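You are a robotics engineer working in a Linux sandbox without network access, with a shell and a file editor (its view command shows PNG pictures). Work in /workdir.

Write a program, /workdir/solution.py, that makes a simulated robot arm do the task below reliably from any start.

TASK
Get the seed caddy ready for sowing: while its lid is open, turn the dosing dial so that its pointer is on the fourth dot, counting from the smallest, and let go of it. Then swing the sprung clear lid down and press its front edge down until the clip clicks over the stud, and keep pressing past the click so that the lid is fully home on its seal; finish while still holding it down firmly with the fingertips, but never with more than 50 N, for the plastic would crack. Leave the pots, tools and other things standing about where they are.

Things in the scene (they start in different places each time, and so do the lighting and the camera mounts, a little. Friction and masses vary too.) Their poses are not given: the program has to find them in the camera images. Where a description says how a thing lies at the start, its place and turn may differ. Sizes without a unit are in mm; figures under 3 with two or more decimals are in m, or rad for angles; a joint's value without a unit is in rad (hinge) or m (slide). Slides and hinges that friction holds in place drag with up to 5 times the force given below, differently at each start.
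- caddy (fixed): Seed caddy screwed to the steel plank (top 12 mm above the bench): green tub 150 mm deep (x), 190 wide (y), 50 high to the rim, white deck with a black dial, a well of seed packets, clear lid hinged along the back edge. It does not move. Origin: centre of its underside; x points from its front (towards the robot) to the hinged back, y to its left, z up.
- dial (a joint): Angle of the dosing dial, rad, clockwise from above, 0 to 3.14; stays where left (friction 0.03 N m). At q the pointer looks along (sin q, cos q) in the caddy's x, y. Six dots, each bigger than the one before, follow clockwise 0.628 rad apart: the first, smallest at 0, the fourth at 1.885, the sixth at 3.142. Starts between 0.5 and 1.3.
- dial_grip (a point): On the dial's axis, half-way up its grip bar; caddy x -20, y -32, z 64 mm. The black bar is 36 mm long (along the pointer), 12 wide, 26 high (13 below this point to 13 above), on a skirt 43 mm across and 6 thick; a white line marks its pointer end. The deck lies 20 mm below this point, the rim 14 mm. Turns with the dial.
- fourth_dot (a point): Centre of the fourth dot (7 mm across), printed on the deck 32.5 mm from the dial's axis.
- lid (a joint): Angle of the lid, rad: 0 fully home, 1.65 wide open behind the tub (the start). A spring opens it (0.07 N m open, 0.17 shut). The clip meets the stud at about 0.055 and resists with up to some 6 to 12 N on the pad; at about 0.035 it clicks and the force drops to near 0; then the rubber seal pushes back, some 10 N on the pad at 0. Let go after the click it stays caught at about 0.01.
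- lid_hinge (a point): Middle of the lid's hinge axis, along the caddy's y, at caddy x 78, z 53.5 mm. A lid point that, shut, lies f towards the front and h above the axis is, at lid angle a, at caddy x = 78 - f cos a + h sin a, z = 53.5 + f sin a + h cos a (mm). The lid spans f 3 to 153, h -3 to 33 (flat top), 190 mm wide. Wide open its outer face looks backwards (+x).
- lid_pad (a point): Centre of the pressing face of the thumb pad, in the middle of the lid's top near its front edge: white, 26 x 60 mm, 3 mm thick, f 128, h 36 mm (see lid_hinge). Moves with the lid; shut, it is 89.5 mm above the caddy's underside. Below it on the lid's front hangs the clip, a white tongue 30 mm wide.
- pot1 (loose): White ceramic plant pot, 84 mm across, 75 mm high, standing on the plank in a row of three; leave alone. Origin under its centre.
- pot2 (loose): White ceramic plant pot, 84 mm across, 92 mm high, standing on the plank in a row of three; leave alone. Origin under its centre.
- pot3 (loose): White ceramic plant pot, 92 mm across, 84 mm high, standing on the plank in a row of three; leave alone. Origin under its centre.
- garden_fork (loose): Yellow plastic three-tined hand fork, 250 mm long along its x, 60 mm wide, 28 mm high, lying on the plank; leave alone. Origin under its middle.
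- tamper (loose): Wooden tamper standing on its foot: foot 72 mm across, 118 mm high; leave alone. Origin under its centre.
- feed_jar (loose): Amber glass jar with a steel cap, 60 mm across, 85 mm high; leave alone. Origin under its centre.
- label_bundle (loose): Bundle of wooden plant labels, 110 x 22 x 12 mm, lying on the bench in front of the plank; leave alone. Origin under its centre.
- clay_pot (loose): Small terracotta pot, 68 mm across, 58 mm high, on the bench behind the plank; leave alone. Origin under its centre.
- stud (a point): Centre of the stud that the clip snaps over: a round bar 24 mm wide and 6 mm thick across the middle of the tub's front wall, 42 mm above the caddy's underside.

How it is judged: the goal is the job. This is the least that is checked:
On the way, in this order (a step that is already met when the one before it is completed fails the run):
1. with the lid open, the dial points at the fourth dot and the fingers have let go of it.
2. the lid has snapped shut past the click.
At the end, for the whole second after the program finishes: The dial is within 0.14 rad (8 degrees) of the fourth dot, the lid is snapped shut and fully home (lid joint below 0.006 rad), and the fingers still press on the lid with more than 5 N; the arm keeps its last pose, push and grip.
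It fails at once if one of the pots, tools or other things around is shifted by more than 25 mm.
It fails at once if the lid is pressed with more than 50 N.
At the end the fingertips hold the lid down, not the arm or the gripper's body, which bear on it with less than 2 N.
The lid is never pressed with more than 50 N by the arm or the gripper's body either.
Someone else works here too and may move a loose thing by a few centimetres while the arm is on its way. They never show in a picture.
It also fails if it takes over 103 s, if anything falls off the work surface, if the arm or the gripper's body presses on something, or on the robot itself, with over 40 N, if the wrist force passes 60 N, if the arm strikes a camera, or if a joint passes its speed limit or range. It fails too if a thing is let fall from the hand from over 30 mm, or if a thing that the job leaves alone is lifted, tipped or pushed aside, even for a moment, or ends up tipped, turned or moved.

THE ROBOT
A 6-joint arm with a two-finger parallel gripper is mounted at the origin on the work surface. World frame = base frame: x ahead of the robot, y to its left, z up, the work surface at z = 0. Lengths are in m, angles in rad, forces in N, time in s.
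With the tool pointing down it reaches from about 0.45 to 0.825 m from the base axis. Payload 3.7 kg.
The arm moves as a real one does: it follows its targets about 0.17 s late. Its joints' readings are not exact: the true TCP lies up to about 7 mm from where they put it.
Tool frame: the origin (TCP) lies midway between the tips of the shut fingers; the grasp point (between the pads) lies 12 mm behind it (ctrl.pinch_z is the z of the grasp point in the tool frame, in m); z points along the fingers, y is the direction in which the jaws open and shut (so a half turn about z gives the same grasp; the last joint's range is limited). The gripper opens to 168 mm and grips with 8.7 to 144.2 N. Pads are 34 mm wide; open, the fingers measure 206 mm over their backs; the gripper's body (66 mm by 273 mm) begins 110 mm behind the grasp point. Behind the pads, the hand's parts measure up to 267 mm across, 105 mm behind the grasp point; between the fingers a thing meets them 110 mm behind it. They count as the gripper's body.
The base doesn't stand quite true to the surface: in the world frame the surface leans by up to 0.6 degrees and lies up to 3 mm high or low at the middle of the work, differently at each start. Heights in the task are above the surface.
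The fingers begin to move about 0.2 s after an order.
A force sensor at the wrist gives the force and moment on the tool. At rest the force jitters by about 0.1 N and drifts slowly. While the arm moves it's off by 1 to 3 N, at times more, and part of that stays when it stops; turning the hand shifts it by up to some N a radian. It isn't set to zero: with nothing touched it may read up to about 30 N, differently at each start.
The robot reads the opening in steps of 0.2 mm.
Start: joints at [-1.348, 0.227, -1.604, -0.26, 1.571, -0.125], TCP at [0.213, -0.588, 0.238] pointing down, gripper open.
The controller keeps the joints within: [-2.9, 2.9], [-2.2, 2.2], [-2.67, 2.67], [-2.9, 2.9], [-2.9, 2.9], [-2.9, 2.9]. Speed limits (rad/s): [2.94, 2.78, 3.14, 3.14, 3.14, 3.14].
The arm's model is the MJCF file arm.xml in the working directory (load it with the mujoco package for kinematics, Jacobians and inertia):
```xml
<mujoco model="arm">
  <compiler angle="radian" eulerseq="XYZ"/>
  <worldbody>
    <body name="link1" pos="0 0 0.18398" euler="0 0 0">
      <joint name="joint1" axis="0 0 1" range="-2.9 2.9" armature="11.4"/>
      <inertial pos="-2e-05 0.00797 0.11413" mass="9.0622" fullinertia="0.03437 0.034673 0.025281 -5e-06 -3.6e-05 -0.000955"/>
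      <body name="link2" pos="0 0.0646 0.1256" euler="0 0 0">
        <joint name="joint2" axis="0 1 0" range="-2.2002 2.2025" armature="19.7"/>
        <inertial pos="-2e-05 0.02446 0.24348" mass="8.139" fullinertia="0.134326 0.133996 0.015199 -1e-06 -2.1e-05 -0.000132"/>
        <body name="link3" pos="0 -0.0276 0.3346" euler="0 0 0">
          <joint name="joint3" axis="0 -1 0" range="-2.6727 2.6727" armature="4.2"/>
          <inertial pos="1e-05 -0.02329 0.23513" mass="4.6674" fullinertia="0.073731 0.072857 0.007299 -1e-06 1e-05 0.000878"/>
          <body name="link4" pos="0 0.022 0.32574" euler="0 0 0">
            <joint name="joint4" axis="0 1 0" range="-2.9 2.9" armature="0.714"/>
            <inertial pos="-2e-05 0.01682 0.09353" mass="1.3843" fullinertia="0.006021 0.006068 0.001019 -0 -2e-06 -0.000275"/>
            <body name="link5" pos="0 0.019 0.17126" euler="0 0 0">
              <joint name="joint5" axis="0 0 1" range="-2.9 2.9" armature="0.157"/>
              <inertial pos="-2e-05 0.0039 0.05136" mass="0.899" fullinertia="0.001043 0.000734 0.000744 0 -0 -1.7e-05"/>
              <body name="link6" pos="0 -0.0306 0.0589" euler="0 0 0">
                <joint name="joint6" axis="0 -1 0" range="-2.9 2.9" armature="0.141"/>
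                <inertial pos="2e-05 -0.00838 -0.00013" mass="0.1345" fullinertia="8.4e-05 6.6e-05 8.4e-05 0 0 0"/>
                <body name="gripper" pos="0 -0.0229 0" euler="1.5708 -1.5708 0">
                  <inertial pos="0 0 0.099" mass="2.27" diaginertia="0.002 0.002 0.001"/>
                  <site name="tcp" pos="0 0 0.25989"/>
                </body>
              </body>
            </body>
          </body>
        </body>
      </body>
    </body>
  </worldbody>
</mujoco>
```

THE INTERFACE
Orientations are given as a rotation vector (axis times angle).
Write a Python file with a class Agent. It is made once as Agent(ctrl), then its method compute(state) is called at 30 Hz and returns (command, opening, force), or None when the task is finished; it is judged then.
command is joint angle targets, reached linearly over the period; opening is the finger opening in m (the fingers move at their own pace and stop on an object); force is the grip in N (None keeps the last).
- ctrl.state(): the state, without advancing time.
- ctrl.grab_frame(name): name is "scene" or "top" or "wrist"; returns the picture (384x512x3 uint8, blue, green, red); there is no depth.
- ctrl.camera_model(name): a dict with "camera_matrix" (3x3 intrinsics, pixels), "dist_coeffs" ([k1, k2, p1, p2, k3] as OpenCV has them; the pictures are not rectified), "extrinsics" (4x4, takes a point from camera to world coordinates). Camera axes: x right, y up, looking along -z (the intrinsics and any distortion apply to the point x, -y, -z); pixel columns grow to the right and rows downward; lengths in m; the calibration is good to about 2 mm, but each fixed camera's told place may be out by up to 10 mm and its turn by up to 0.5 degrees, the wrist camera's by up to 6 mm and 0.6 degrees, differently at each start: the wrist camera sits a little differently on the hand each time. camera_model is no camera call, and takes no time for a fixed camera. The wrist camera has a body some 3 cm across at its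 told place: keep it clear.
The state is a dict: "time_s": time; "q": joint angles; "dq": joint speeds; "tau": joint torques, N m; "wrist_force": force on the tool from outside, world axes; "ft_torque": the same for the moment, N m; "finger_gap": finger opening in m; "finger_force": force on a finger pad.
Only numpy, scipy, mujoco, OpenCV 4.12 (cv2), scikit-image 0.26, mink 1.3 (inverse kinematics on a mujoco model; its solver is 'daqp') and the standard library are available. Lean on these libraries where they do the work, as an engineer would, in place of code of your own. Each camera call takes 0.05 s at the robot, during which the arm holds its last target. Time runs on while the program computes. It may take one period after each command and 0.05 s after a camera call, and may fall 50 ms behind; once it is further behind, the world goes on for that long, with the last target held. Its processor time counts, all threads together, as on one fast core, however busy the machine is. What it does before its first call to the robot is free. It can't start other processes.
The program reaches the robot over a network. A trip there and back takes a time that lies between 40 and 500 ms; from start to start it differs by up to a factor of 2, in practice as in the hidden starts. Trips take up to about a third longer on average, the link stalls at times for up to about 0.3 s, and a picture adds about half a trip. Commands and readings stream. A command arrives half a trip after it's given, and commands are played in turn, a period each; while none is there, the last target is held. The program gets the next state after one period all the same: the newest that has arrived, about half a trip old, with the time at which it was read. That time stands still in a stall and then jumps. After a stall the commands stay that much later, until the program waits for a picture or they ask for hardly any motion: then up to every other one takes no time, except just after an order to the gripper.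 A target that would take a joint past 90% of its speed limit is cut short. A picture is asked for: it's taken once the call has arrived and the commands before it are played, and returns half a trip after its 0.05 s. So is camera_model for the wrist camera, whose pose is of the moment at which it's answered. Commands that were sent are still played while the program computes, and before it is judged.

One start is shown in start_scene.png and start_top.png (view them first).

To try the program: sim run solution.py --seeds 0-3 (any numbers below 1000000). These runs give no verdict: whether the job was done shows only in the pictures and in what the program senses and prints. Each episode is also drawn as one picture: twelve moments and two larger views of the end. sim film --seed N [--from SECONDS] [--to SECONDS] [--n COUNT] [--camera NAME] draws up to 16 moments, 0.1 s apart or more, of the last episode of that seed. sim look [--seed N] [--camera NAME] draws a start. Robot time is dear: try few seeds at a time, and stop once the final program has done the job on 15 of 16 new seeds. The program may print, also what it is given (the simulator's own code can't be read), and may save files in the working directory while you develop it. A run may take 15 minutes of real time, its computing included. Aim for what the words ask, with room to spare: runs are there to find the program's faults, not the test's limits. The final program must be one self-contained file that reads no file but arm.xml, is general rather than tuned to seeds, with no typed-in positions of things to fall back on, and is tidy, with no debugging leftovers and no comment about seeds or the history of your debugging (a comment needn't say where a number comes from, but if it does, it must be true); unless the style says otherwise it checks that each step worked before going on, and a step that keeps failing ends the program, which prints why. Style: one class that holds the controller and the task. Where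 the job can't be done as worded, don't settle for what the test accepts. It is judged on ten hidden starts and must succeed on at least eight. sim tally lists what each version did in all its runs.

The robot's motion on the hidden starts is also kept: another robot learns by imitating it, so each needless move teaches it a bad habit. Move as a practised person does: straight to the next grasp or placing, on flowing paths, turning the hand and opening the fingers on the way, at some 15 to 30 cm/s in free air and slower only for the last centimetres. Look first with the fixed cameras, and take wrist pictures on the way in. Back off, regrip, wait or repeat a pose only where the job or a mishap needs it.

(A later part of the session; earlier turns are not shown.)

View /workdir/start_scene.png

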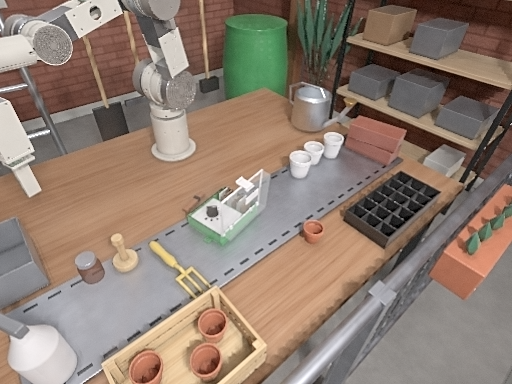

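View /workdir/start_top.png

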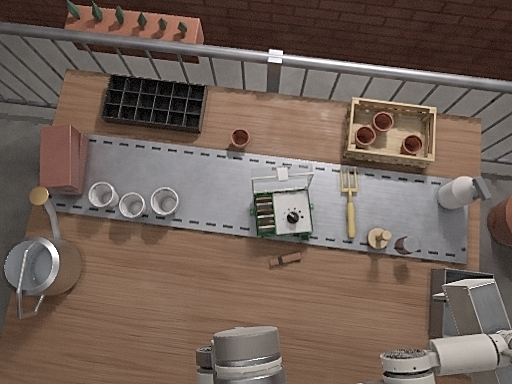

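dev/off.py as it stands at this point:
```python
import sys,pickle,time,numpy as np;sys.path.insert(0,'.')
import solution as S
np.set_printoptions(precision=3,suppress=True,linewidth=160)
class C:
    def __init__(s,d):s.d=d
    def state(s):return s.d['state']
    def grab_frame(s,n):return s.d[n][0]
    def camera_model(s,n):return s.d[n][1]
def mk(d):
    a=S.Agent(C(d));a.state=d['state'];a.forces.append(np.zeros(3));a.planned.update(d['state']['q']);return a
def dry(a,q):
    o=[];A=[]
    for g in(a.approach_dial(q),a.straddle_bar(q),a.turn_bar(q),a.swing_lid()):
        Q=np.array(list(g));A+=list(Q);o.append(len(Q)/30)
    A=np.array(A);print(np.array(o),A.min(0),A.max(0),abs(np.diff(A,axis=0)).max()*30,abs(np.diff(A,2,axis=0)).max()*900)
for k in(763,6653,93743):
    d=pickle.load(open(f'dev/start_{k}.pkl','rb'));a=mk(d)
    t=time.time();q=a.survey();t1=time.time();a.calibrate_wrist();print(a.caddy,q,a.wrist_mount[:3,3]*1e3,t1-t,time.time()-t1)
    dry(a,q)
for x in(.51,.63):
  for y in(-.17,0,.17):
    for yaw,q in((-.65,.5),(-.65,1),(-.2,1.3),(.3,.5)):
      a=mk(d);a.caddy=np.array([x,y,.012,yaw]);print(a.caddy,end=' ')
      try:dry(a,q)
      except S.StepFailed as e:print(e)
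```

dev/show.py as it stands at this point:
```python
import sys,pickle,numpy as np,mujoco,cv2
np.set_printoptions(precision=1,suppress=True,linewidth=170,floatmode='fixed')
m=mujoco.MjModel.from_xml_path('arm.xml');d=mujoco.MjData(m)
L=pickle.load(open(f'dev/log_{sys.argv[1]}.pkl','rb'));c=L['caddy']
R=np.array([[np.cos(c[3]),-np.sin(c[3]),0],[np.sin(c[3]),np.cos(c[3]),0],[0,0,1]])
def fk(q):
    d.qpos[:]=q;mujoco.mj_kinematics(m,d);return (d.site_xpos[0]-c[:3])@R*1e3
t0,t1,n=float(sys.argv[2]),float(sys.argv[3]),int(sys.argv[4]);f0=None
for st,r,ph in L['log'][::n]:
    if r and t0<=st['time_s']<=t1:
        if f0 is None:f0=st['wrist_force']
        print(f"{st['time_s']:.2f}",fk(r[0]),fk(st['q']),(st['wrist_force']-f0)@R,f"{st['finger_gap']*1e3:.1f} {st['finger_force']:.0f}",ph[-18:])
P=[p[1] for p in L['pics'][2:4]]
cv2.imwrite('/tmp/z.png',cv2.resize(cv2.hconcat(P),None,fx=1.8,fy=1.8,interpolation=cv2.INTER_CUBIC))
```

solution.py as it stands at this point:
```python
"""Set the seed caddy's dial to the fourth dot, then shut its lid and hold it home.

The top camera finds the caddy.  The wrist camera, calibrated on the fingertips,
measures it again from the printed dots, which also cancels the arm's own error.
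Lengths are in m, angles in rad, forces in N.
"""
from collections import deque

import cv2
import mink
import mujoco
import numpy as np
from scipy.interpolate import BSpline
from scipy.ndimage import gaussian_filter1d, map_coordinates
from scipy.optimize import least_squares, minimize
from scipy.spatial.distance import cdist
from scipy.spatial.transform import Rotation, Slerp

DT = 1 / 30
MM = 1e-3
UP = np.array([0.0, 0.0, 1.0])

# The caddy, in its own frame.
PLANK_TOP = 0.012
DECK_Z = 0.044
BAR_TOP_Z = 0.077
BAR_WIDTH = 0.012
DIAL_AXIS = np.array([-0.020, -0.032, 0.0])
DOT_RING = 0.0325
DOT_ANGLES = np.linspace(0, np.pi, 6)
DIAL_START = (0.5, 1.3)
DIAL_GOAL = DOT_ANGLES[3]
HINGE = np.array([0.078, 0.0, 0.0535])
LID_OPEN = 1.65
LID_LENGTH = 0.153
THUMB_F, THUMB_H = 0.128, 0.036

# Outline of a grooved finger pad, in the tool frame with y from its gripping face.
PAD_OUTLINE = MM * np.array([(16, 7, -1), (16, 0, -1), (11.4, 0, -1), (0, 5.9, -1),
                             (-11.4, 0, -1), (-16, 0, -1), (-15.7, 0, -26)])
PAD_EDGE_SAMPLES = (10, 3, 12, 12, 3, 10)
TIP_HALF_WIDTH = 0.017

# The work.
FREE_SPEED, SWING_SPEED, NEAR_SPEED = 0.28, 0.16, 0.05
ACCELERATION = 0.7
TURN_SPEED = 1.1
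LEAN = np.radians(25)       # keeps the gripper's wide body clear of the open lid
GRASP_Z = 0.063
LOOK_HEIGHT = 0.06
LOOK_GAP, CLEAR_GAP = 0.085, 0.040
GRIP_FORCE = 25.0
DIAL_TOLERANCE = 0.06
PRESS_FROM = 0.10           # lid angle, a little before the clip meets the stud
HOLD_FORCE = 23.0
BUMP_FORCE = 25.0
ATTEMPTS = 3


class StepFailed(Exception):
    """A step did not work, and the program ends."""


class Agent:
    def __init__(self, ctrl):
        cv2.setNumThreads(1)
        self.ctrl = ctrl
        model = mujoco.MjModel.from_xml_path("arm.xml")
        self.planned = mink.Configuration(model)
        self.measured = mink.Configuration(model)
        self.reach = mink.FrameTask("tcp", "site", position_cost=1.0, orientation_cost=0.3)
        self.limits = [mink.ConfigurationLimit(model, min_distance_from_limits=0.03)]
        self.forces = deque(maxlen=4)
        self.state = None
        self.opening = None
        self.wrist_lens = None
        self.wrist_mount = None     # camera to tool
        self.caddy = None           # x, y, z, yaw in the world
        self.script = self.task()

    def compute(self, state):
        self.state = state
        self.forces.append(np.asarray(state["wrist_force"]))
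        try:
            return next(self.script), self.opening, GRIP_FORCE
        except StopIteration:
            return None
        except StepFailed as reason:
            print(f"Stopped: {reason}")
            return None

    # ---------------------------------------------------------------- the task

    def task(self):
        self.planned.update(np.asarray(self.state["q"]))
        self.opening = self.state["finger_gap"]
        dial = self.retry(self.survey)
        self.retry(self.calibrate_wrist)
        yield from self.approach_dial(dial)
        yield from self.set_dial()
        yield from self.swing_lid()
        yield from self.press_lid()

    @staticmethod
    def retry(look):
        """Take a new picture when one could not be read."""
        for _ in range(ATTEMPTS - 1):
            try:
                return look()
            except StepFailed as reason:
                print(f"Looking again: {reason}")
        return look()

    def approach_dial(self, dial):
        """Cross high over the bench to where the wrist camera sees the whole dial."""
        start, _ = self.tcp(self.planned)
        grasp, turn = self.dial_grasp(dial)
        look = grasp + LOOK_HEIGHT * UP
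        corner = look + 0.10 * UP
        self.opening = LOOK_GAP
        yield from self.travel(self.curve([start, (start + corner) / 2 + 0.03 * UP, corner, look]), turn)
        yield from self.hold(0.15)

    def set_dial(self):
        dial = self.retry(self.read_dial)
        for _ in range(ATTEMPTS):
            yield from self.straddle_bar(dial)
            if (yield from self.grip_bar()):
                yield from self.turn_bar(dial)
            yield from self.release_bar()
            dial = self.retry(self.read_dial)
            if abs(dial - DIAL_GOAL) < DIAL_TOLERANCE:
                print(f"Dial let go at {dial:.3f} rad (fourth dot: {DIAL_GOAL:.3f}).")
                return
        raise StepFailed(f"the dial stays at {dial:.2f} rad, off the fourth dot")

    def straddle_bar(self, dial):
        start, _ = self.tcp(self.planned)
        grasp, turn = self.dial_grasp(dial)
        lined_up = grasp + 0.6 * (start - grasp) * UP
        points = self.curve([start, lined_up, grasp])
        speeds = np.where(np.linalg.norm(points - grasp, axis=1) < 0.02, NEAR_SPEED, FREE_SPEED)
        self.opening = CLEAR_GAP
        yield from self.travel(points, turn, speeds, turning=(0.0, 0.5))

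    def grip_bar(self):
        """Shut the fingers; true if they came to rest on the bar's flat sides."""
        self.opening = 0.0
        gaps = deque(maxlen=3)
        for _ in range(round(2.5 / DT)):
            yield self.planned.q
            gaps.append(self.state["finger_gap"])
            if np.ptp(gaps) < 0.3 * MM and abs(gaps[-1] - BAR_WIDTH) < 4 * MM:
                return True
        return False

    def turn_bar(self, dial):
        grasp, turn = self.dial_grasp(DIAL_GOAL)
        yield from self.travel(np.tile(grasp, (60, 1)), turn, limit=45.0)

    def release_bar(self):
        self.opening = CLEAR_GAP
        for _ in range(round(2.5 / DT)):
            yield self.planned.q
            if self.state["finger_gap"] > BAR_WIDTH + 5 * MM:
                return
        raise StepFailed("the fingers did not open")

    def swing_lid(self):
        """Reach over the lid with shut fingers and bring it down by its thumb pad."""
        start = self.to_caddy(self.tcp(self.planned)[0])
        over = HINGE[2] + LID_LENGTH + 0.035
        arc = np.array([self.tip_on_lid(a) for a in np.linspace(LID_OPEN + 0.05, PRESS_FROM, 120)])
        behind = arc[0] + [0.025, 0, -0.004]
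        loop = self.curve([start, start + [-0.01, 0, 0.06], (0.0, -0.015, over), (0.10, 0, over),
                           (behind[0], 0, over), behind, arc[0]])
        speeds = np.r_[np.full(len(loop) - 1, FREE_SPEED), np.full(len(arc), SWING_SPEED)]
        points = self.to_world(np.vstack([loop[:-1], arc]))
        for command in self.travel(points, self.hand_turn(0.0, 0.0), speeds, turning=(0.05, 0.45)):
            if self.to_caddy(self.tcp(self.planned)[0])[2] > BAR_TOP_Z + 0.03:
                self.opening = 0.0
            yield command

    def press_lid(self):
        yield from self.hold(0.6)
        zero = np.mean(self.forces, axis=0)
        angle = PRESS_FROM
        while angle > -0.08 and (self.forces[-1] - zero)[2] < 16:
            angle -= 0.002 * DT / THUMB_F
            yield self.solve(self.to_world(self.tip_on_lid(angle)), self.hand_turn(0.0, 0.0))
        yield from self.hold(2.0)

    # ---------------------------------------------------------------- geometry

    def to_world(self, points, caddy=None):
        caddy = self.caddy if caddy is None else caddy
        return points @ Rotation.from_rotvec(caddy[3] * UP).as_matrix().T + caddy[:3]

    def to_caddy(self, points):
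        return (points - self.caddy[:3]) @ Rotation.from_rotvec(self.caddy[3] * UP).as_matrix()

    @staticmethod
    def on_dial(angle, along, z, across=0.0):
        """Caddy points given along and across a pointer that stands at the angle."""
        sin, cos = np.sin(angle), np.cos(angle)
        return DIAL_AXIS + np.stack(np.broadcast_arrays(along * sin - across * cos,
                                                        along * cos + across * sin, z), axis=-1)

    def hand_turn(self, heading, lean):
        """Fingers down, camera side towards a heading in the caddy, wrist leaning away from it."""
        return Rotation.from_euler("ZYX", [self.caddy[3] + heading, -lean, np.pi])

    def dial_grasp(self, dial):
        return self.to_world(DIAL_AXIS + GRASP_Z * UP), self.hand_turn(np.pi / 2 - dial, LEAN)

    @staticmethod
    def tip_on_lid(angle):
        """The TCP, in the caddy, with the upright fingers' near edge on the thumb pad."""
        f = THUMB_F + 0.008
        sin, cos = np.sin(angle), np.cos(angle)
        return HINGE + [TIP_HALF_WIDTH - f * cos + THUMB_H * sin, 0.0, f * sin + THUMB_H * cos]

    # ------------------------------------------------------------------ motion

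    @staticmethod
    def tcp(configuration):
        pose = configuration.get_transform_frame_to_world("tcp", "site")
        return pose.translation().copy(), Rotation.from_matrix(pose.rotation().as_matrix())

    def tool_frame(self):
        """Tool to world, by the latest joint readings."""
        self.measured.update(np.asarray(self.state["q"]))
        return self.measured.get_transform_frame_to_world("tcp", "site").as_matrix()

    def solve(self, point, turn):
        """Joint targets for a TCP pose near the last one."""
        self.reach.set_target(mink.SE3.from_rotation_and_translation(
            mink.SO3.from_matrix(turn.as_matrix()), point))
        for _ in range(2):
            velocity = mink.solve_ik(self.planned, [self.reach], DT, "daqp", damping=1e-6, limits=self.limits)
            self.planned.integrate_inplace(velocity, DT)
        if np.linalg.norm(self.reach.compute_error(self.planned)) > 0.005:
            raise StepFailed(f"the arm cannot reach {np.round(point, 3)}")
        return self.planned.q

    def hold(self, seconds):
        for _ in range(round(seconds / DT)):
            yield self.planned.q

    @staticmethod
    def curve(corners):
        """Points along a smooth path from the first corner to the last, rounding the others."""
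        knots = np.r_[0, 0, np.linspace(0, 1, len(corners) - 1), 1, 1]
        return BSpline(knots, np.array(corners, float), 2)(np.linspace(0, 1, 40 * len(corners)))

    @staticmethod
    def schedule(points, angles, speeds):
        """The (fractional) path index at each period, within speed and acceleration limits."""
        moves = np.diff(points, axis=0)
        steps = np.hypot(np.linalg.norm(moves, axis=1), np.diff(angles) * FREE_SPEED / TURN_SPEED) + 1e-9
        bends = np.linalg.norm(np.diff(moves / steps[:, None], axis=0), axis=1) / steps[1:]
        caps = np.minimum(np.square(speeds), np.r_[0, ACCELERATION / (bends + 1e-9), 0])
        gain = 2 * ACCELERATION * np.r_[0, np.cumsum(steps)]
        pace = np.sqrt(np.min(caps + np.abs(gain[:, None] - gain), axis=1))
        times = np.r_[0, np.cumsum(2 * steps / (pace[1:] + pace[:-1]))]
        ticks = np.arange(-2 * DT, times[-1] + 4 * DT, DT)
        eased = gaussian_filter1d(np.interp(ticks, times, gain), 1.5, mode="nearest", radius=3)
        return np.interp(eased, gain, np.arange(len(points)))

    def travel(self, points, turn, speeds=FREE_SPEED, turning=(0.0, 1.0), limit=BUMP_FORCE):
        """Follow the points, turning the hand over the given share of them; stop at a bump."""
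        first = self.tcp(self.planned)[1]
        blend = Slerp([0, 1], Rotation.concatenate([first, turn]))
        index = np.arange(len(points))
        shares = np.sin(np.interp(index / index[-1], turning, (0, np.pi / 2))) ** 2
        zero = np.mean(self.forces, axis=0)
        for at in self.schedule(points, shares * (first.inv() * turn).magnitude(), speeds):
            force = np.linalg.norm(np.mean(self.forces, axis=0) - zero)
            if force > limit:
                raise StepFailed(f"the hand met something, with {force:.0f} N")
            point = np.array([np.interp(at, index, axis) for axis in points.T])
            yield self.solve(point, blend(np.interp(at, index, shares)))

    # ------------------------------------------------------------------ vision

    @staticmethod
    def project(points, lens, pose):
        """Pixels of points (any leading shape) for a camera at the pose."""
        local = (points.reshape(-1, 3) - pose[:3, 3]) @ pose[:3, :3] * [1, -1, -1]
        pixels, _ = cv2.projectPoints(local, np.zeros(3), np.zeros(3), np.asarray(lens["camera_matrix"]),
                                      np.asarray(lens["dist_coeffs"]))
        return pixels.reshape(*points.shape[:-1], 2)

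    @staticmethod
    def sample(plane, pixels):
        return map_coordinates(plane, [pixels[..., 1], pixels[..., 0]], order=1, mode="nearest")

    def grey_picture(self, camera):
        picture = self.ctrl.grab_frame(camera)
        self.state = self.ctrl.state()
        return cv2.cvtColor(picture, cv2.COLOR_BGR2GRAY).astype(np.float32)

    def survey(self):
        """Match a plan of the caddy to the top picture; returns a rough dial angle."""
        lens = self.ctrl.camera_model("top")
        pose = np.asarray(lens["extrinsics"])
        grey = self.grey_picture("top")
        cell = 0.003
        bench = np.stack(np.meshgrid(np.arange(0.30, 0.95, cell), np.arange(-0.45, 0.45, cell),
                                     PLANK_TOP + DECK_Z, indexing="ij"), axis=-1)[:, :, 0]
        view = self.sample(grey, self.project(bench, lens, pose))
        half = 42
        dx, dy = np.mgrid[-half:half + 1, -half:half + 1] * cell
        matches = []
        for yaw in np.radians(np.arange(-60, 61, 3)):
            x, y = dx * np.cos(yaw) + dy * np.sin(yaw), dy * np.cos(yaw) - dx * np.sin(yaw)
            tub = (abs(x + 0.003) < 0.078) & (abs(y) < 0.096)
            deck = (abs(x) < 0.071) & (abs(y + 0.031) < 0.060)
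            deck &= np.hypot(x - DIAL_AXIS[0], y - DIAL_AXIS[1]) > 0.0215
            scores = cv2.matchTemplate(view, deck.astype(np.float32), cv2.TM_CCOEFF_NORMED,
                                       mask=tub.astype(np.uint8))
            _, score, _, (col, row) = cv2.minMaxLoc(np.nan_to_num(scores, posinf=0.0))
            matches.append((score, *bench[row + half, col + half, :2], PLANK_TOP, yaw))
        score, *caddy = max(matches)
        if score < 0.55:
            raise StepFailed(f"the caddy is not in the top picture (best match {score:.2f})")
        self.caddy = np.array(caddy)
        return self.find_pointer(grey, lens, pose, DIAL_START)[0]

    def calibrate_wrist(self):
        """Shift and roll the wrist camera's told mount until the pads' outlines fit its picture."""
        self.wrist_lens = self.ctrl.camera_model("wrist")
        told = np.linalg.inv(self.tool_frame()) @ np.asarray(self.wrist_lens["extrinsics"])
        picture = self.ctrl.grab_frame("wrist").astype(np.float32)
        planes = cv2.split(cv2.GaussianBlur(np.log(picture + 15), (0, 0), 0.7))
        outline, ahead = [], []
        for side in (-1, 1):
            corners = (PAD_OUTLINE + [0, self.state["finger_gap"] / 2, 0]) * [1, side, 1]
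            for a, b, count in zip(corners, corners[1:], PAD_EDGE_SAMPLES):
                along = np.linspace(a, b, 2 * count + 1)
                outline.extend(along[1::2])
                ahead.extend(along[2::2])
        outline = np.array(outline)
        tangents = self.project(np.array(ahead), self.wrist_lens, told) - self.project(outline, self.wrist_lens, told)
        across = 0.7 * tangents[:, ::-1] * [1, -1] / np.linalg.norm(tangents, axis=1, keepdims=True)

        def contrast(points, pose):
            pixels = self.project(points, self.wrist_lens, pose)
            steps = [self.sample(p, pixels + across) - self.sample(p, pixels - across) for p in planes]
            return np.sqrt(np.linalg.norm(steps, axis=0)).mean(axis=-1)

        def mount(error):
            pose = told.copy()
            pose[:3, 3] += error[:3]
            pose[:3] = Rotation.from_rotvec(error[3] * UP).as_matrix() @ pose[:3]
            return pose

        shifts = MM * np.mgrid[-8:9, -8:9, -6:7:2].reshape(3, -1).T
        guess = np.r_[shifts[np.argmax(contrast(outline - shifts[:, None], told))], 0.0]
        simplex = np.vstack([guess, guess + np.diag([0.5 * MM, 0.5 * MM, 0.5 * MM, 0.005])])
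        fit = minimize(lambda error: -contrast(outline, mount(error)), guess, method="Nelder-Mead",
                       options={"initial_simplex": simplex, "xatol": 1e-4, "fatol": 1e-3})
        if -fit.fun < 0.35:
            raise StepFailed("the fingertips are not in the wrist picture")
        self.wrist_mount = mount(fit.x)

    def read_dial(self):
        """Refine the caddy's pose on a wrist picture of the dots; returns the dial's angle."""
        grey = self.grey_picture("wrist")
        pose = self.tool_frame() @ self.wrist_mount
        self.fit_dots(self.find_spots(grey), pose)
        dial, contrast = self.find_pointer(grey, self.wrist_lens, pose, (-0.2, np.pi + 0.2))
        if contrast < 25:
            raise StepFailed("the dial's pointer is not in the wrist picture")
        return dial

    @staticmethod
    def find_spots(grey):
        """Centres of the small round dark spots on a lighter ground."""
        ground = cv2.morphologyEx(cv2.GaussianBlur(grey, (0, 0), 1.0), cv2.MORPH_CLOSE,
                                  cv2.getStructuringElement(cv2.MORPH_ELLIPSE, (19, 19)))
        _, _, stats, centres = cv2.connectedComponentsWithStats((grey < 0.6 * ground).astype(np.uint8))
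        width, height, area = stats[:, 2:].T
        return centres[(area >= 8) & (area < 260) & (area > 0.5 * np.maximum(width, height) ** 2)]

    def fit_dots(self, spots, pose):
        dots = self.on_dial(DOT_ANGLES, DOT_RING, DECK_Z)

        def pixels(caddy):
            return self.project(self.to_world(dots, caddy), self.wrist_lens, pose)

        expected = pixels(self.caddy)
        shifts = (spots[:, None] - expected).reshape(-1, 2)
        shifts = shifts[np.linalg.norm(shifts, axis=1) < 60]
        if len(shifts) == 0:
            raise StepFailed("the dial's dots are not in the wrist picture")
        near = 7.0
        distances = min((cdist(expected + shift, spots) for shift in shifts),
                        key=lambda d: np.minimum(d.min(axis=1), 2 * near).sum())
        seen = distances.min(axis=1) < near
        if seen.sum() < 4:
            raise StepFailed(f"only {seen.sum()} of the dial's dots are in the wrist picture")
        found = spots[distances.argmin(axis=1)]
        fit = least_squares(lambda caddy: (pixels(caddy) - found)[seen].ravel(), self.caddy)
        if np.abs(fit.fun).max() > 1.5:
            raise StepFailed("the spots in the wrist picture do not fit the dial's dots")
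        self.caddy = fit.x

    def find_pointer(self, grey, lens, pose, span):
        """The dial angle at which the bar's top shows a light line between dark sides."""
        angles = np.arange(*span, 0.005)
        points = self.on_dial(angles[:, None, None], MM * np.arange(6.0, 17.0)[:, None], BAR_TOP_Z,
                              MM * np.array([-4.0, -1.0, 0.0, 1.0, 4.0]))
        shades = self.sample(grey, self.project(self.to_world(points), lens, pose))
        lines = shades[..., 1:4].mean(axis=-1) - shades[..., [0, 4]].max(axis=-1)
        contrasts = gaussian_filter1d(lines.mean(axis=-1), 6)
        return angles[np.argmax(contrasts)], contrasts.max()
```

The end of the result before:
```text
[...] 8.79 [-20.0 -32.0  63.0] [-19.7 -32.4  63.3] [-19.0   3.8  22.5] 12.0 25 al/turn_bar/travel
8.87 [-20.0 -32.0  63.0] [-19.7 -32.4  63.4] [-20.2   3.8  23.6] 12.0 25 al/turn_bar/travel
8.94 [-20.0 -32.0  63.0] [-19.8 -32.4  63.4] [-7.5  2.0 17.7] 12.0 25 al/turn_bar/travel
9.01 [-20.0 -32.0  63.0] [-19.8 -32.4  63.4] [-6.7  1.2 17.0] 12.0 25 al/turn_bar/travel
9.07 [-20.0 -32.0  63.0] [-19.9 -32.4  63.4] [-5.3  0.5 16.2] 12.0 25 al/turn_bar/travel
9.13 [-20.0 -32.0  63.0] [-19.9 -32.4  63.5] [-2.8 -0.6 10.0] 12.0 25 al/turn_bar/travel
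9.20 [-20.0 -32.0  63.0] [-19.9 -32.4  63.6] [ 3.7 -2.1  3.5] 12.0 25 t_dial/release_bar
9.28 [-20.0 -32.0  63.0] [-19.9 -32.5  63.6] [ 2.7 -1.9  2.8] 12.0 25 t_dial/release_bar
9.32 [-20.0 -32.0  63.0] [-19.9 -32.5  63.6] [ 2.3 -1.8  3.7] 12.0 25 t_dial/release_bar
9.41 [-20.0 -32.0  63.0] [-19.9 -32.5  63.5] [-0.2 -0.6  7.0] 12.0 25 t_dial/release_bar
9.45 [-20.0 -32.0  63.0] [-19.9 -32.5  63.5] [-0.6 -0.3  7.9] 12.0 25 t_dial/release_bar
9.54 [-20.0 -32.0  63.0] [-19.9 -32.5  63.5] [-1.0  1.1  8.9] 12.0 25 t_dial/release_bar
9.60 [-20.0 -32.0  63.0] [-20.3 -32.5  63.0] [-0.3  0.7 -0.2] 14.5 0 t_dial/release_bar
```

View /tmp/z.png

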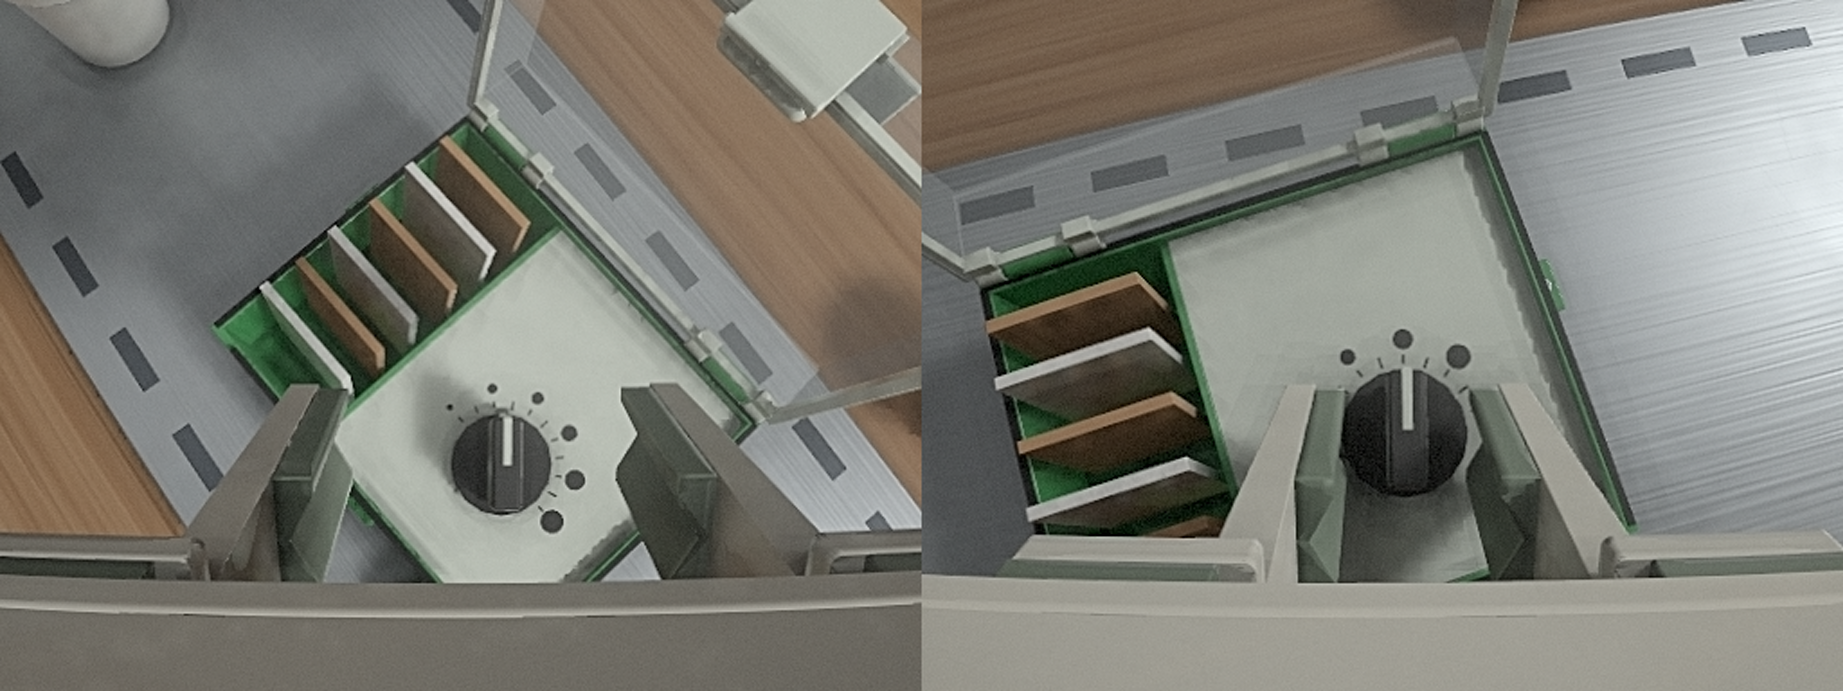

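```bash
cd /workdir; python - <<'E'
s=open('solution.py').read()
def R(a,b):
    global s
    assert a in s,a
    s=s.replace(a,b)
R("LEAN = np.radians(25)       # keeps the gripper's wide body clear of the open lid\n","""# At small dial angles the gripper's wide body would meet the open lid, so the hand leans back.
LEAN_DIALS, LEANS = (0.5, 0.9), np.radians([26, 10])
""")
R("""    def dial_grasp(self, dial):
        return self.to_world(DIAL_AXIS + GRASP_Z * UP), self.hand_turn(np.pi / 2 - dial, LEAN)
""","""    def dial_grasp(self, dial, turned_by=0.0):
        \"\"\"TCP pose that takes the bar at the dial angle, or has turned it on from there.\"\"\"
        turn = self.hand_turn(np.pi / 2 - dial - turned_by, np.interp(dial, LEAN_DIALS, LEANS))
        return self.to_world(DIAL_AXIS + GRASP_Z * UP), turn
""")
R("self.dial_grasp(DIAL_GOAL)","self.dial_grasp(dial, turned_by=DIAL_GOAL - dial)")
R("GRIP_FORCE = 25.0","GRIP_FORCE = 14.0")
R("orientation_cost=0.3","orientation_cost=0.05")
R("damping=1e-6","damping=1e-8")
R("if np.linalg.norm(self.reach.compute_error(self.planned)) > 0.005","if np.linalg.norm(self.reach.compute_error(self.planned)[:3]) > 0.005")
R("seen.sum() < 4","seen.sum() < fewest")
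R("def fit_dots(self, spots, pose)","def fit_dots(self, spots, pose, fewest)")
R("self.find_spots(grey), pose)","self.find_spots(grey), pose, fewest_dots)")
R("def read_dial(self)","def read_dial(self, fewest_dots=4)")
R("            dial = self.retry(self.read_dial)","            dial = self.retry(lambda: self.read_dial(fewest_dots=3))    # the fingers hide the rest")
open('solution.py','w').write(s)
E
python dev/off.py | sed -n 7,18p
cat solution.py dev/tail.py > dev/run.py; sim run dev/run.py --seeds 2;  python dev/show.py 93743 7 30 3
```

```text
[ 0.51  -0.17   0.012 -0.65 ] [3.367 1.067 1.867 3.933] [-1.348 -0.327 -2.643 -2.15   1.321 -1.17 ] [-0.365  0.635 -1.303 -0.165  1.993  0.55 ] 2.0106871485224875 14.299118783305943
[ 0.51  -0.17   0.012 -0.65 ] [3.067 1.067 1.433 3.867] [-1.348 -0.242 -2.451 -1.284  1.488 -0.489] [-0.454  0.475 -1.303 -0.165  1.653  0.491] 1.2879324650200463 5.200919892261857
[ 0.51  -0.17   0.012 -0.2  ] [3.1   1.067 1.133 3.867] [-1.348 -0.198 -2.406 -1.268  1.571 -0.666] [-0.402  0.493 -1.276 -0.158  1.679 -0.013] 1.314985699920398 5.440710838520313
[ 0.51  -0.17   0.012  0.3  ] [4.    1.067 1.867 3.933] [-1.348 -0.141 -2.557 -1.846  1.571 -2.179] [-0.288  0.52  -1.379 -0.135  2.025 -0.073] 1.9174346019532273 7.227553254015584
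[ 0.51   0.     0.012 -0.65 ] [3.8   1.133 1.9   3.933] [-1.348 -0.585 -2.643 -1.833  1.186 -0.808] [ 0.063  0.44  -1.498 -0.211  1.886  0.978] 1.7046281693636778 16.864574928384467
[ 0.51   0.     0.012 -0.65 ] [3.5   1.067 1.433 3.867] [-1.348 -0.449 -2.559 -1.318  1.438 -0.127] [-0.098  0.338 -1.498 -0.211  1.593  0.858] 1.2866418016554426 4.404410349676313
[ 0.51   0.     0.012 -0.2  ] [3.567 1.067 1.133 3.867] [-1.348 -0.411 -2.528 -1.309  1.513 -0.321] [-0.15   0.407 -1.402 -0.192  1.626  0.332] 1.3966725289434978 5.0704918357086015
[0.51  0.    0.012 0.3  ] [4.333 1.067 1.867 3.9  ] [-1.348 -0.385 -2.643 -1.964  1.571 -1.905] [-0.04   0.505 -1.415 -0.195  2.025 -0.053] 2.203281787982745 34.14938532979197
[ 0.51   0.17   0.012 -0.65 ] [4.267 1.1   1.867 3.933] [-1.348 -0.721 -2.643 -1.981  1.124 -0.321] [ 0.442  0.519 -1.514 -0.207  1.709  1.388] 1.352775171777918 17.05280692148563
[ 0.51   0.17   0.012 -0.65 ] [4.    1.067 1.433 3.867] [-1.348 -0.585 -2.465 -1.276  1.406 -0.125] [ 0.274  0.325 -1.515 -0.149  1.579  1.233] 1.1993093159700086 3.7503615231330167
[ 0.51   0.17   0.012 -0.2  ] [4.033 1.067 1.133 3.867] [-1.348 -0.555 -2.46  -1.287  1.456 -0.125] [ 0.21   0.444 -1.348 -0.164  1.583  0.715] 1.2438706817667877 4.877076329740904
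[0.51  0.17  0.012 0.3  ] [4.767 1.067 1.867 3.933] [-1.348 -0.586 -2.627 -2.117  1.496 -1.535] [ 0.206  0.629 -1.271 -0.157  2.024  0.153] 2.2741257891542155 8.082974191628157
seed 2: ran (24.81 s, 0.47 s of it while the program computed)
  peaks (forces smoothed over 0.04 s; joint_speed as a share of its limit): {'wrist_N': 51.89, 'joint_speed': 0.39}
  printed:
    survey [ 0.531  -0.048   0.012  -0.2618] 0.88
    read 5.3667 [ 0.5233 -0.0511  0.0082 -0.2969] 0.985
    read 9.825 [ 0.522  -0.0507  0.0072 -0.2949] 1.855
    Dial let go at 1.855 rad (fourth dot: 1.885).
    log 93743
seed 2 drawn, picture: /workdir/pics/film_5_2.png
1 run
7.07 [-18.7 -31.9  64.0] [-18.7 -31.9  64.1] [0.0 0.0 0.0] 39.8 0 set_dial/grip_bar
7.17 [-18.7 -31.9  64.0] [-18.5 -31.9  64.3] [-0.0  0.1 -0.2] 29.1 0 set_dial/grip_bar
7.26 [-18.7 -31.9  64.0] [-18.5 -31.9  64.4] [-0.2 -0.1 -0.1] 15.4 0 set_dial/grip_bar
7.36 [-18.7 -31.9  64.0] [-18.7 -31.3  64.3] [-12.7   2.2  12.9] 12.0 14 al/turn_bar/travel
7.45 [-18.7 -31.9  64.0] [-18.7 -31.3  64.3] [-12.8   2.3  12.9] 12.0 14 al/turn_bar/travel
7.57 [-18.7 -31.9  64.0] [-18.7 -31.3  64.3] [-12.9   2.4  13.0] 12.0 14 al/turn_bar/travel
7.67 [-18.7 -31.9  64.0] [-18.7 -31.3  64.3] [-12.8   2.5  13.0] 12.0 14 al/turn_bar/travel
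7.73 [-18.7 -31.9  64.0] [-18.7 -31.3  64.3] [-12.7   2.3  13.0] 12.0 14 al/turn_bar/travel
7.87 [-18.7 -31.9  64.0] [-18.7 -31.3  64.3] [-11.8   3.2   9.7] 12.0 14 al/turn_bar/travel
7.95 [-18.7 -31.9  64.0] [-18.8 -31.4  64.4] [-5.3  4.3  0.3] 12.0 14 al/turn_bar/travel
8.07 [-18.7 -31.9  64.0] [-18.8 -31.4  64.4] [-3.7  5.6 -1.1] 12.0 14 al/turn_bar/travel
8.15 [-18.7 -31.9  64.0] [-18.8 -31.5  64.4] [-3.2  4.3 -0.3] 12.0 14 al/turn_bar/travel
8.25 [-18.7 -31.9  64.0] [-18.7 -31.6  64.4] [-4.0  4.7  0.7] 12.0 14 al/turn_bar/travel
8.37 [-18.7 -31.9  64.0] [-18.7 -31.8  64.4] [-5.1  3.2  3.2] 12.0 14 al/turn_bar/travel
8.45 [-18.7 -31.9  64.0] [-18.6 -31.9  64.4] [-4.0  1.9  3.7] 12.0 14 al/turn_bar/travel
8.57 [-18.7 -31.9  64.0] [-18.7 -32.0  64.4] [3.2 1.7 1.6] 12.0 14 al/turn_bar/travel
8.64 [-18.7 -31.9  64.0] [-18.7 -32.2  64.4] [ 3.7  0.9 -2.3] 12.0 14 al/turn_bar/travel
8.75 [-18.7 -31.9  64.0] [-18.7 -32.3  64.4] [ 2.8  0.7 -0.9] 12.0 14 al/turn_bar/travel
8.87 [-18.7 -31.9  64.0] [-18.8 -32.4  64.5] [ 1.8 -0.2  0.1] 12.0 14 t_dial/release_bar
8.96 [-18.7 -31.9  64.0] [-18.8 -32.5  64.4] [-0.6 -0.6  1.5] 12.0 14 t_dial/release_bar
9.07 [-18.7 -31.9  64.0] [-18.7 -32.5  64.4] [-2.4 -1.0  5.1] 12.0 14 t_dial/release_bar
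9.17 [-18.7 -31.9  64.0] [-18.7 -32.5  64.4] [-4.8 -0.9  7.3] 12.0 14 t_dial/release_bar
9.27 [-18.7 -31.9  64.0] [-18.8 -32.5  64.3] [ 0.1 -0.1 -0.4] 13.7 0 t_dial/release_bar
9.86 [-18.7 -31.9  64.2] [-18.7 -31.9  64.0] [ 0.0 -0.2 -0.0] 40.0 0 swing_lid
9.97 [-19.1 -31.9  66.5] [-18.7 -31.9  64.0] [ 0.3 -0.4 -0.1] 40.0 0 swing_lid
10.07 [-20.2 -31.9  74.4] [-18.7 -31.9  64.0] [-0.1 -0.4 -0.2] 40.0 0 swing_lid
10.18 [-21.8 -31.5  89.5] [-18.7 -31.9  64.0] [-0.1 -0.6  0.1] 40.0 0 swing_lid
10.28 [-22.8 -30.6 111.5] [-19.1 -31.9  63.7] [ 0.3 -0.2 -0.6] 40.0 0 swing_lid
10.35 [-21.7 -28.6 138.3] [-20.0 -32.0  63.9] [ 0.2 -0.1 -1.4] 40.0 0 swing_lid
10.45 [-18.0 -25.8 165.4] [-21.5 -32.0  68.2] [-0.0  0.0 -1.8] 40.0 0 swing_lid
10.58 [-11.9 -22.2 191.5] [-23.4 -31.6  83.7] [ 0.6 -0.0 -2.3] 40.0 0 swing_lid
10.66 [ -1.8 -18.2 213.9] [-23.9 -31.0  98.2] [ 0.5  0.6 -3.4] 40.0 0 swing_lid
10.76 [ 12.0 -14.5 229.5] [-22.3 -29.7 123.8] [-0.4  1.1 -1.9] 37.4 0 swing_lid
10.88 [ 29.5 -10.9 238.6] [-17.4 -27.1 157.5] [-1.1 -1.2  1.4] 20.7 0 swing_lid
10.98 [ 51.3  -7.3 241.5] [-13.4 -24.1 180.6] [-0.8  0.7 -1.0] 5.4 0 swing_lid
11.05 [ 76.0  -4.0 241.5] [ -8.1 -21.6 197.1] [-1.4  0.8  2.1] 1.4 0 swing_lid
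11.17 [101.6  -1.5 241.5] [  5.3 -17.2 222.6] [-2.1  0.5  1.9] 0.4 0 swing_lid
11.28 [127.0  -0.1 241.5] [ 22.8 -13.0 238.2] [-2.7  0.3  2.0] 0.4 0 swing_lid
11.37 [148.5   0.0 240.5] [ 38.5 -10.0 243.6] [-1.1 -1.5  0.7] 0.4 0 swing_lid
11.46 [163.0  -0.0 234.7] [ 58.6  -6.9 245.1] [-0.4  0.6  0.9] 0.4 0 swing_lid
11.57 [171.0  -0.0 223.8] [ 86.8  -3.4 244.4] [ 0.9  0.0 -0.6] 0.4 0 swing_lid
11.67 [173.2  -0.0 208.1] [110.0  -1.2 243.7] [ 0.5  0.9 -1.2] 0.4 0 swing_lid
11.78 [170.2  -0.0 193.3] [137.3   0.3 241.9] [1.6 0.1 1.7] 0.4 0 swing_lid
11.88 [162.4   0.0 185.1] [154.9   0.4 237.1] [ 2.2 -0.8  0.9] 0.4 0 swing_lid
11.98 [151.8  -0.0 183.3] [165.6   0.4 228.2] [0.7 0.4 1.7] 0.4 0 swing_lid
12.08 [141.7  -0.0 186.2] [171.4   0.5 216.0] [1.5 1.0 0.5] 0.4 0 swing_lid
12.17 [128.1  -0.0 190.2] [171.4   0.5 203.8] [ 1.8  1.3 -2.0] 0.4 0 swing_lid
12.28 [112.4  -0.0 193.1] [165.5   0.2 189.8] [ 2.0 -0.8 -1.2] 0.4 0 swing_lid
12.38 [ 96.4  -0.0 194.2] [156.4  -0.1 183.4] [ 0.1  0.3 -2.3] 0.4 0 swing_lid
12.47 [ 80.5  -0.0 193.4] [146.9  -0.4 184.4] [ 0.8 -0.8 -0.8] 0.4 0 swing_lid
12.57 [ 64.7  -0.0 190.9] [135.6  -0.6 188.2] [ 2.2  0.2 -1.6] 0.4 0 swing_lid
12.68 [ 49.3   0.0 186.5] [120.3  -0.6 192.1] [ 1.0 -0.2  0.4] 0.4 0 swing_lid
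12.78 [ 34.5   0.0 180.5] [106.2  -0.5 194.5] [ 1.6  1.3 -0.1] 0.4 0 swing_lid
12.88 [ 20.5   0.0 172.8] [ 90.5  -0.5 195.3] [0.1 1.3 0.6] 0.4 0 swing_lid
12.97 [  7.4   0.0 163.6] [ 74.7  -0.5 193.9] [ 1.1 -0.8 -0.2] 0.4 0 swing_lid
13.07 [ -4.5   0.0 152.9] [ 60.5  -0.5 191.1] [ 0.9 -0.5  0.2] 0.4 0 swing_lid
13.18 [-15.2   0.0 141.0] [ 44.2  -0.5 185.9] [ 0.6 -0.8  0.9] 0.4 0 swing_lid
13.26 [-24.4  -0.0 127.9] [ 32.2  -0.5 180.5] [-0.5  1.8  1.9] 0.4 0 swing_lid
13.38 [-31.5  -0.0 115.0] [ 15.3  -0.4 170.2] [ 0.2 -0.6  0.7] 0.4 0 swing_lid
13.48 [-35.4  -0.0 106.3] [  2.9  -0.4 160.3] [-0.2  0.1  1.6] 0.4 0 swing_lid
13.57 [-36.6  -0.0 103.3] [ -7.4  -0.4 150.1] [-0.7 -0.4  0.7] 0.4 0 swing_lid
13.67 [-36.7   0.0 102.9] [-16.6  -0.4 138.8] [-0.5 -0.5  1.5] 0.4 0 swing_lid
13.78 [-36.7   0.0 102.9] [-25.7  -0.3 125.1] [-0.8  0.3  1.2] 0.4 0 press_lid/hold
13.88 [-36.7   0.0 102.9] [-32.2  -0.3 113.2] [-0.6  0.6 -0.8] 0.4 0 press_lid/hold
13.97 [-36.7   0.0 102.9] [-35.1  -0.3 107.0] [-0.1  0.3 -0.7] 0.4 0 press_lid/hold
14.07 [-36.7   0.0 102.9] [-36.0  -0.3 104.4] [-0.5 -0.1  0.3] 0.4 0 press_lid/hold
14.18 [-36.7   0.0 102.9] [-36.0  -0.2 104.0] [-0.3 -0.1  0.8] 0.4 0 press_lid/hold
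14.28 [-36.7   0.0 102.9] [-36.0  -0.2 103.9] [-0.0 -0.3  0.5] 0.4 0 press_lid/hold
14.38 [-36.8  -0.0 102.7] [-36.2  -0.1 103.6] [ 0.6 -0.3  0.4] 0.4 0 press_lid
14.48 [-36.9  -0.0 102.5] [-36.4  -0.0 103.3] [ 0.4 -0.2  0.4] 0.4 0 press_lid
14.58 [-37.0  -0.0 102.3] [-36.5   0.0 103.1] [0.4 0.2 0.2] 0.4 0 press_lid
14.68 [-37.0  -0.0 102.1] [-36.6   0.0 103.0] [0.8 0.0 0.3] 0.4 0 press_lid
14.78 [-37.1  -0.0 101.9] [-36.7   0.0 102.8] [0.5 0.1 0.5] 0.4 0 press_lid
14.88 [-37.2  -0.0 101.7] [-36.8   0.0 102.6] [0.5 0.1 0.0] 0.4 0 press_lid
14.95 [-37.3  -0.0 101.5] [-36.9   0.0 102.5] [0.5 0.2 0.3] 0.4 0 press_lid
15.07 [-37.3  -0.0 101.2] [-37.0   0.0 102.2] [0.4 0.3 0.5] 0.4 0 press_lid
15.17 [-37.4  -0.0 101.0] [-37.1   0.0 102.0] [0.2 0.4 0.2] 0.4 0 press_lid
15.28 [-37.5  -0.0 100.8] [-37.1   0.0 101.8] [0.2 0.3 0.5] 0.4 0 press_lid
15.38 [-37.6  -0.0 100.6] [-37.2   0.0 101.6] [0.4 0.5 0.3] 0.4 0 press_lid
15.47 [-37.6  -0.0 100.4] [-37.3   0.0 101.4] [0.3 0.2 0.8] 0.4 0 press_lid
15.58 [-37.7  -0.0 100.2] [-37.4   0.0 101.1] [0.4 0.4 0.6] 0.4 0 press_lid
15.68 [-37.8  -0.0 100.0] [-37.4   0.0 100.9] [0.7 0.5 0.6] 0.4 0 press_lid
15.78 [-37.8  -0.0  99.8] [-37.5   0.0 100.7] [0.5 0.5 0.3] 0.4 0 press_lid
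15.88 [-37.9  -0.0  99.6] [-37.6   0.0 100.5] [0.5 0.6 0.4] 0.4 0 press_lid
15.98 [-38.0  -0.0  99.4] [-37.7   0.0 100.3] [0.5 0.5 0.5] 0.4 0 press_lid
16.06 [-38.1  -0.0  99.2] [-37.7   0.0 100.2] [0.2 0.5 0.8] 0.4 0 press_lid
16.18 [-38.1  -0.0  99.0] [-37.8   0.0  99.9] [0.2 0.4 0.6] 0.4 0 press_lid
16.28 [-38.2  -0.0  98.8] [-37.9   0.0  99.7] [0.7 0.4 0.4] 0.4 0 press_lid
16.38 [-38.3  -0.0  98.5] [-38.0   0.0  99.5] [0.3 0.3 0.7] 0.4 0 press_lid
16.48 [-38.3  -0.0  98.3] [-38.0   0.0  99.3] [0.6 0.4 0.6] 0.4 0 press_lid
16.57 [-38.4  -0.0  98.1] [-38.1   0.0  99.1] [0.7 0.4 0.6] 0.4 0 press_lid
16.68 [-38.5  -0.0  97.9] [-38.2   0.0  98.9] [0.4 0.2 0.1] 0.4 0 press_lid
16.77 [-38.6  -0.0  97.7] [-38.2   0.0  98.7] [0.5 0.2 0.2] 0.4 0 press_lid
16.79 [-38.6  -0.0  97.5] [-38.3   0.0  98.6] [0.6 0.1 0.3] 0.4 0 press_lid
16.98 [-38.7  -0.0  97.3] [-38.4   0.0  98.2] [0.4 0.2 0.1] 0.4 0 press_lid
17.08 [-38.8  -0.0  97.1] [-38.5   0.0  98.0] [0.3 0.5 0.3] 0.4 0 press_lid
17.17 [-38.8  -0.0  96.9] [-38.5   0.0  97.9] [0.3 0.2 0.3] 0.4 0 press_lid
17.28 [-38.9  -0.0  96.7] [-38.5   0.0  97.8] [0.3 0.1 0.4] 0.4 0 press_lid
17.38 [-39.0  -0.0  96.5] [-38.6   0.0  97.6] [0.1 0.4 0.2] 0.4 0 press_lid
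17.48 [-39.0  -0.0  96.3] [-38.7   0.0  97.4] [ 0.5  0.4 -0.1] 0.4 0 press_lid
17.58 [-39.1  -0.0  96.0] [-38.7   0.0  97.2] [0.1 0.2 1.3] 0.4 1 press_lid
17.68 [-39.2  -0.0  95.8] [-38.7   0.0  97.1] [-0.8  0.2  2.3] 0.4 1 press_lid
17.77 [-39.2  -0.0  95.6] [-38.7   0.0  96.9] [-1.3  0.2  3.7] 0.4 2 press_lid
17.86 [-39.3  -0.0  95.4] [-38.8   0.0  96.8] [-2.5  0.0  5.6] 0.4 3 press_lid
17.98 [-39.4  -0.0  95.2] [-38.8   0.0  96.6] [-3.7 -0.1  7.4] 0.4 4 press_lid
18.07 [-39.4  -0.0  95.0] [-38.8   0.0  96.4] [-4.3 -0.3  8.5] 0.4 4 press_lid
18.17 [-39.5  -0.0  94.8] [-38.9   0.1  96.3] [-5.0 -0.3  9.6] 0.4 5 press_lid
18.27 [-39.6  -0.0  94.6] [-39.0   0.1  96.1] [-5.7 -0.1 10.7] 0.4 5 press_lid
18.38 [-39.6  -0.0  94.4] [-39.0   0.1  95.9] [-6.1 -0.5 11.5] 0.4 5 press_lid
18.48 [-39.7  -0.0  94.2] [-39.1   0.1  95.7] [-6.8 -0.3 11.7] 0.4 6 press_lid
18.58 [-39.7  -0.0  93.9] [-39.1   0.1  95.5] [-7.2 -0.3 12.0] 0.4 6 press_lid
18.68 [-39.8  -0.0  93.7] [-39.2   0.1  95.3] [-7.0 -0.6 12.0] 0.4 6 press_lid
18.77 [-39.9  -0.0  93.5] [-39.3   0.1  95.0] [-7.2 -0.1 11.7] 0.4 6 press_lid
18.88 [-39.9  -0.0  93.3] [-39.4   0.1  94.8] [-6.7 -0.2 11.2] 0.4 6 press_lid
18.96 [-40.0  -0.0  93.1] [-39.4   0.1  94.6] [-6.7  0.1 11.1] 0.4 5 press_lid
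18.97 [-40.1  -0.0  92.9] [-39.4   0.1  94.6] [-6.6  0.2 10.8] 0.4 5 press_lid
19.18 [-40.1  -0.0  92.7] [-39.6   0.1  94.1] [-6.0  0.1  9.3] 0.4 5 press_lid
19.26 [-40.2  -0.0  92.5] [-39.7   0.1  93.9] [-5.2 -0.1  8.6] 0.4 4 press_lid
19.38 [-40.2  -0.0  92.3] [-39.8   0.1  93.6] [-4.2  0.4  7.2] 0.4 4 press_lid
19.48 [-40.3  -0.0  92.0] [-39.9   0.1  93.4] [-3.6  0.2  6.6] 0.4 3 press_lid
19.57 [-40.4  -0.0  91.8] [-39.9   0.1  93.2] [-3.0  0.5  4.7] 0.4 3 press_lid
19.68 [-40.4  -0.0  91.6] [-40.0   0.1  92.9] [-1.9  0.3  4.5] 0.4 2 press_lid
19.78 [-40.5  -0.0  91.4] [-40.2   0.0  92.6] [-1.1  0.4  3.0] 0.4 2 press_lid
19.88 [-40.5  -0.0  91.2] [-40.2   0.0  92.4] [-1.3  0.6  3.2] 0.4 1 press_lid
19.98 [-40.6  -0.0  91.0] [-40.3   0.0  92.2] [-1.3  0.6  3.4] 0.4 2 press_lid
20.07 [-40.7  -0.0  90.8] [-40.3   0.0  92.0] [-1.3  0.6  2.9] 0.4 2 press_lid
20.18 [-40.7  -0.0  90.6] [-40.4   0.0  91.8] [-2.1  0.8  3.0] 0.4 2 press_lid
20.27 [-40.8  -0.0  90.3] [-40.4   0.0  91.6] [-2.0  0.7  3.1] 0.4 2 press_lid
20.38 [-40.8  -0.0  90.1] [-40.5   0.1  91.4] [-2.3  0.6  3.9] 0.4 2 press_lid
20.48 [-40.9  -0.0  89.9] [-40.5   0.1  91.2] [-2.5  0.7  4.6] 0.4 2 press_lid
20.58 [-40.9  -0.0  89.7] [-40.6   0.1  91.0] [-3.1  0.6  5.1] 0.4 3 press_lid
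20.68 [-41.0  -0.0  89.5] [-40.6   0.1  90.8] [-3.9  0.8  5.9] 0.4 3 press_lid
20.77 [-41.1  -0.0  89.3] [-40.7   0.1  90.6] [-4.1  0.6  6.9] 0.4 4 press_lid
20.87 [-41.1  -0.0  89.1] [-40.7   0.1  90.4] [-5.2  0.2  8.2] 0.4 4 press_lid
20.98 [-41.2  -0.0  88.9] [-40.8   0.1  90.2] [-6.3  0.3  9.6] 0.4 5 press_lid
21.07 [-41.2  -0.0  88.6] [-40.8   0.1  90.1] [-7.2  0.6 11.1] 0.4 6 press_lid
21.18 [-41.3  -0.0  88.4] [-40.8   0.1  89.9] [-8.8  0.1 12.9] 0.4 7 press_lid
21.28 [-41.3  -0.0  88.4] [-40.8   0.1  89.8] [-13.4  -1.3  18.9] 0.4 10 press_lid/hold
21.38 [-41.3  -0.0  88.4] [-40.8   0.1  89.8] [-16.2  -1.5  22.7] 0.4 12 press_lid/hold
21.47 [-41.3  -0.0  88.4] [-40.7   0.1  89.7] [-19.7  -2.5  27.5] 0.4 14 press_lid/hold
21.57 [-41.3  -0.0  88.4] [-40.7   0.1  89.7] [-23.5  -3.2  32.5] 0.4 17 press_lid/hold
21.66 [-41.3  -0.0  88.4] [-40.7   0.1  89.6] [-26.7  -3.6  37.3] 0.4 19 press_lid/hold
21.78 [-41.3  -0.0  88.4] [-40.7   0.1  89.6] [-29.9  -4.0  41.3] 0.4 21 press_lid/hold
21.88 [-41.3  -0.0  88.4] [-40.7   0.1  89.6] [-29.8  -4.1  41.7] 0.4 21 press_lid/hold
21.98 [-41.3  -0.0  88.4] [-40.7   0.1  89.6] [-30.1  -4.0  41.7] 0.4 21 press_lid/hold
22.08 [-41.3  -0.0  88.4] [-40.7   0.1  89.6] [-30.2  -3.9  41.7] 0.4 21 press_lid/hold
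22.16 [-41.3  -0.0  88.4] [-40.7   0.1  89.6] [-30.4  -4.3  41.5] 0.4 21 press_lid/hold
22.28 [-41.3  -0.0  88.4] [-40.7   0.1  89.6] [-30.4  -4.0  41.9] 0.4 21 press_lid/hold
22.38 [-41.3  -0.0  88.4] [-40.7   0.1  89.6] [-29.9  -3.9  41.9] 0.4 21 press_lid/hold
22.48 [-41.3  -0.0  88.4] [-40.7   0.1  89.6] [-30.2  -4.1  41.8] 0.4 21 press_lid/hold
22.55 [-41.3  -0.0  88.4] [-40.7   0.1  89.5] [-30.1  -4.2  41.5] 0.4 21 press_lid/hold
22.68 [-41.3  -0.0  88.4] [-40.7   0.1  89.6] [-30.0  -4.1  41.7] 0.4 21 press_lid/hold
22.78 [-41.3  -0.0  88.4] [-40.7   0.1  89.6] [-30.5  -4.3  41.8] 0.4 21 press_lid/hold
22.88 [-41.3  -0.0  88.4] [-40.7   0.1  89.6] [-30.1  -4.1  41.7] 0.4 21 press_lid/hold
22.98 [-41.3  -0.0  88.4] [-40.7   0.1  89.6] [-30.2  -3.9  41.7] 0.4 21 press_lid/hold
23.08 [-41.3  -0.0  88.4] [-40.7   0.1  89.6] [-30.1  -4.0  41.5] 0.4 21 press_lid/hold
23.18 [-41.3  -0.0  88.4] [-40.7   0.1  89.6] [-30.1  -3.9  41.8] 0.4 21 press_lid/hold
```

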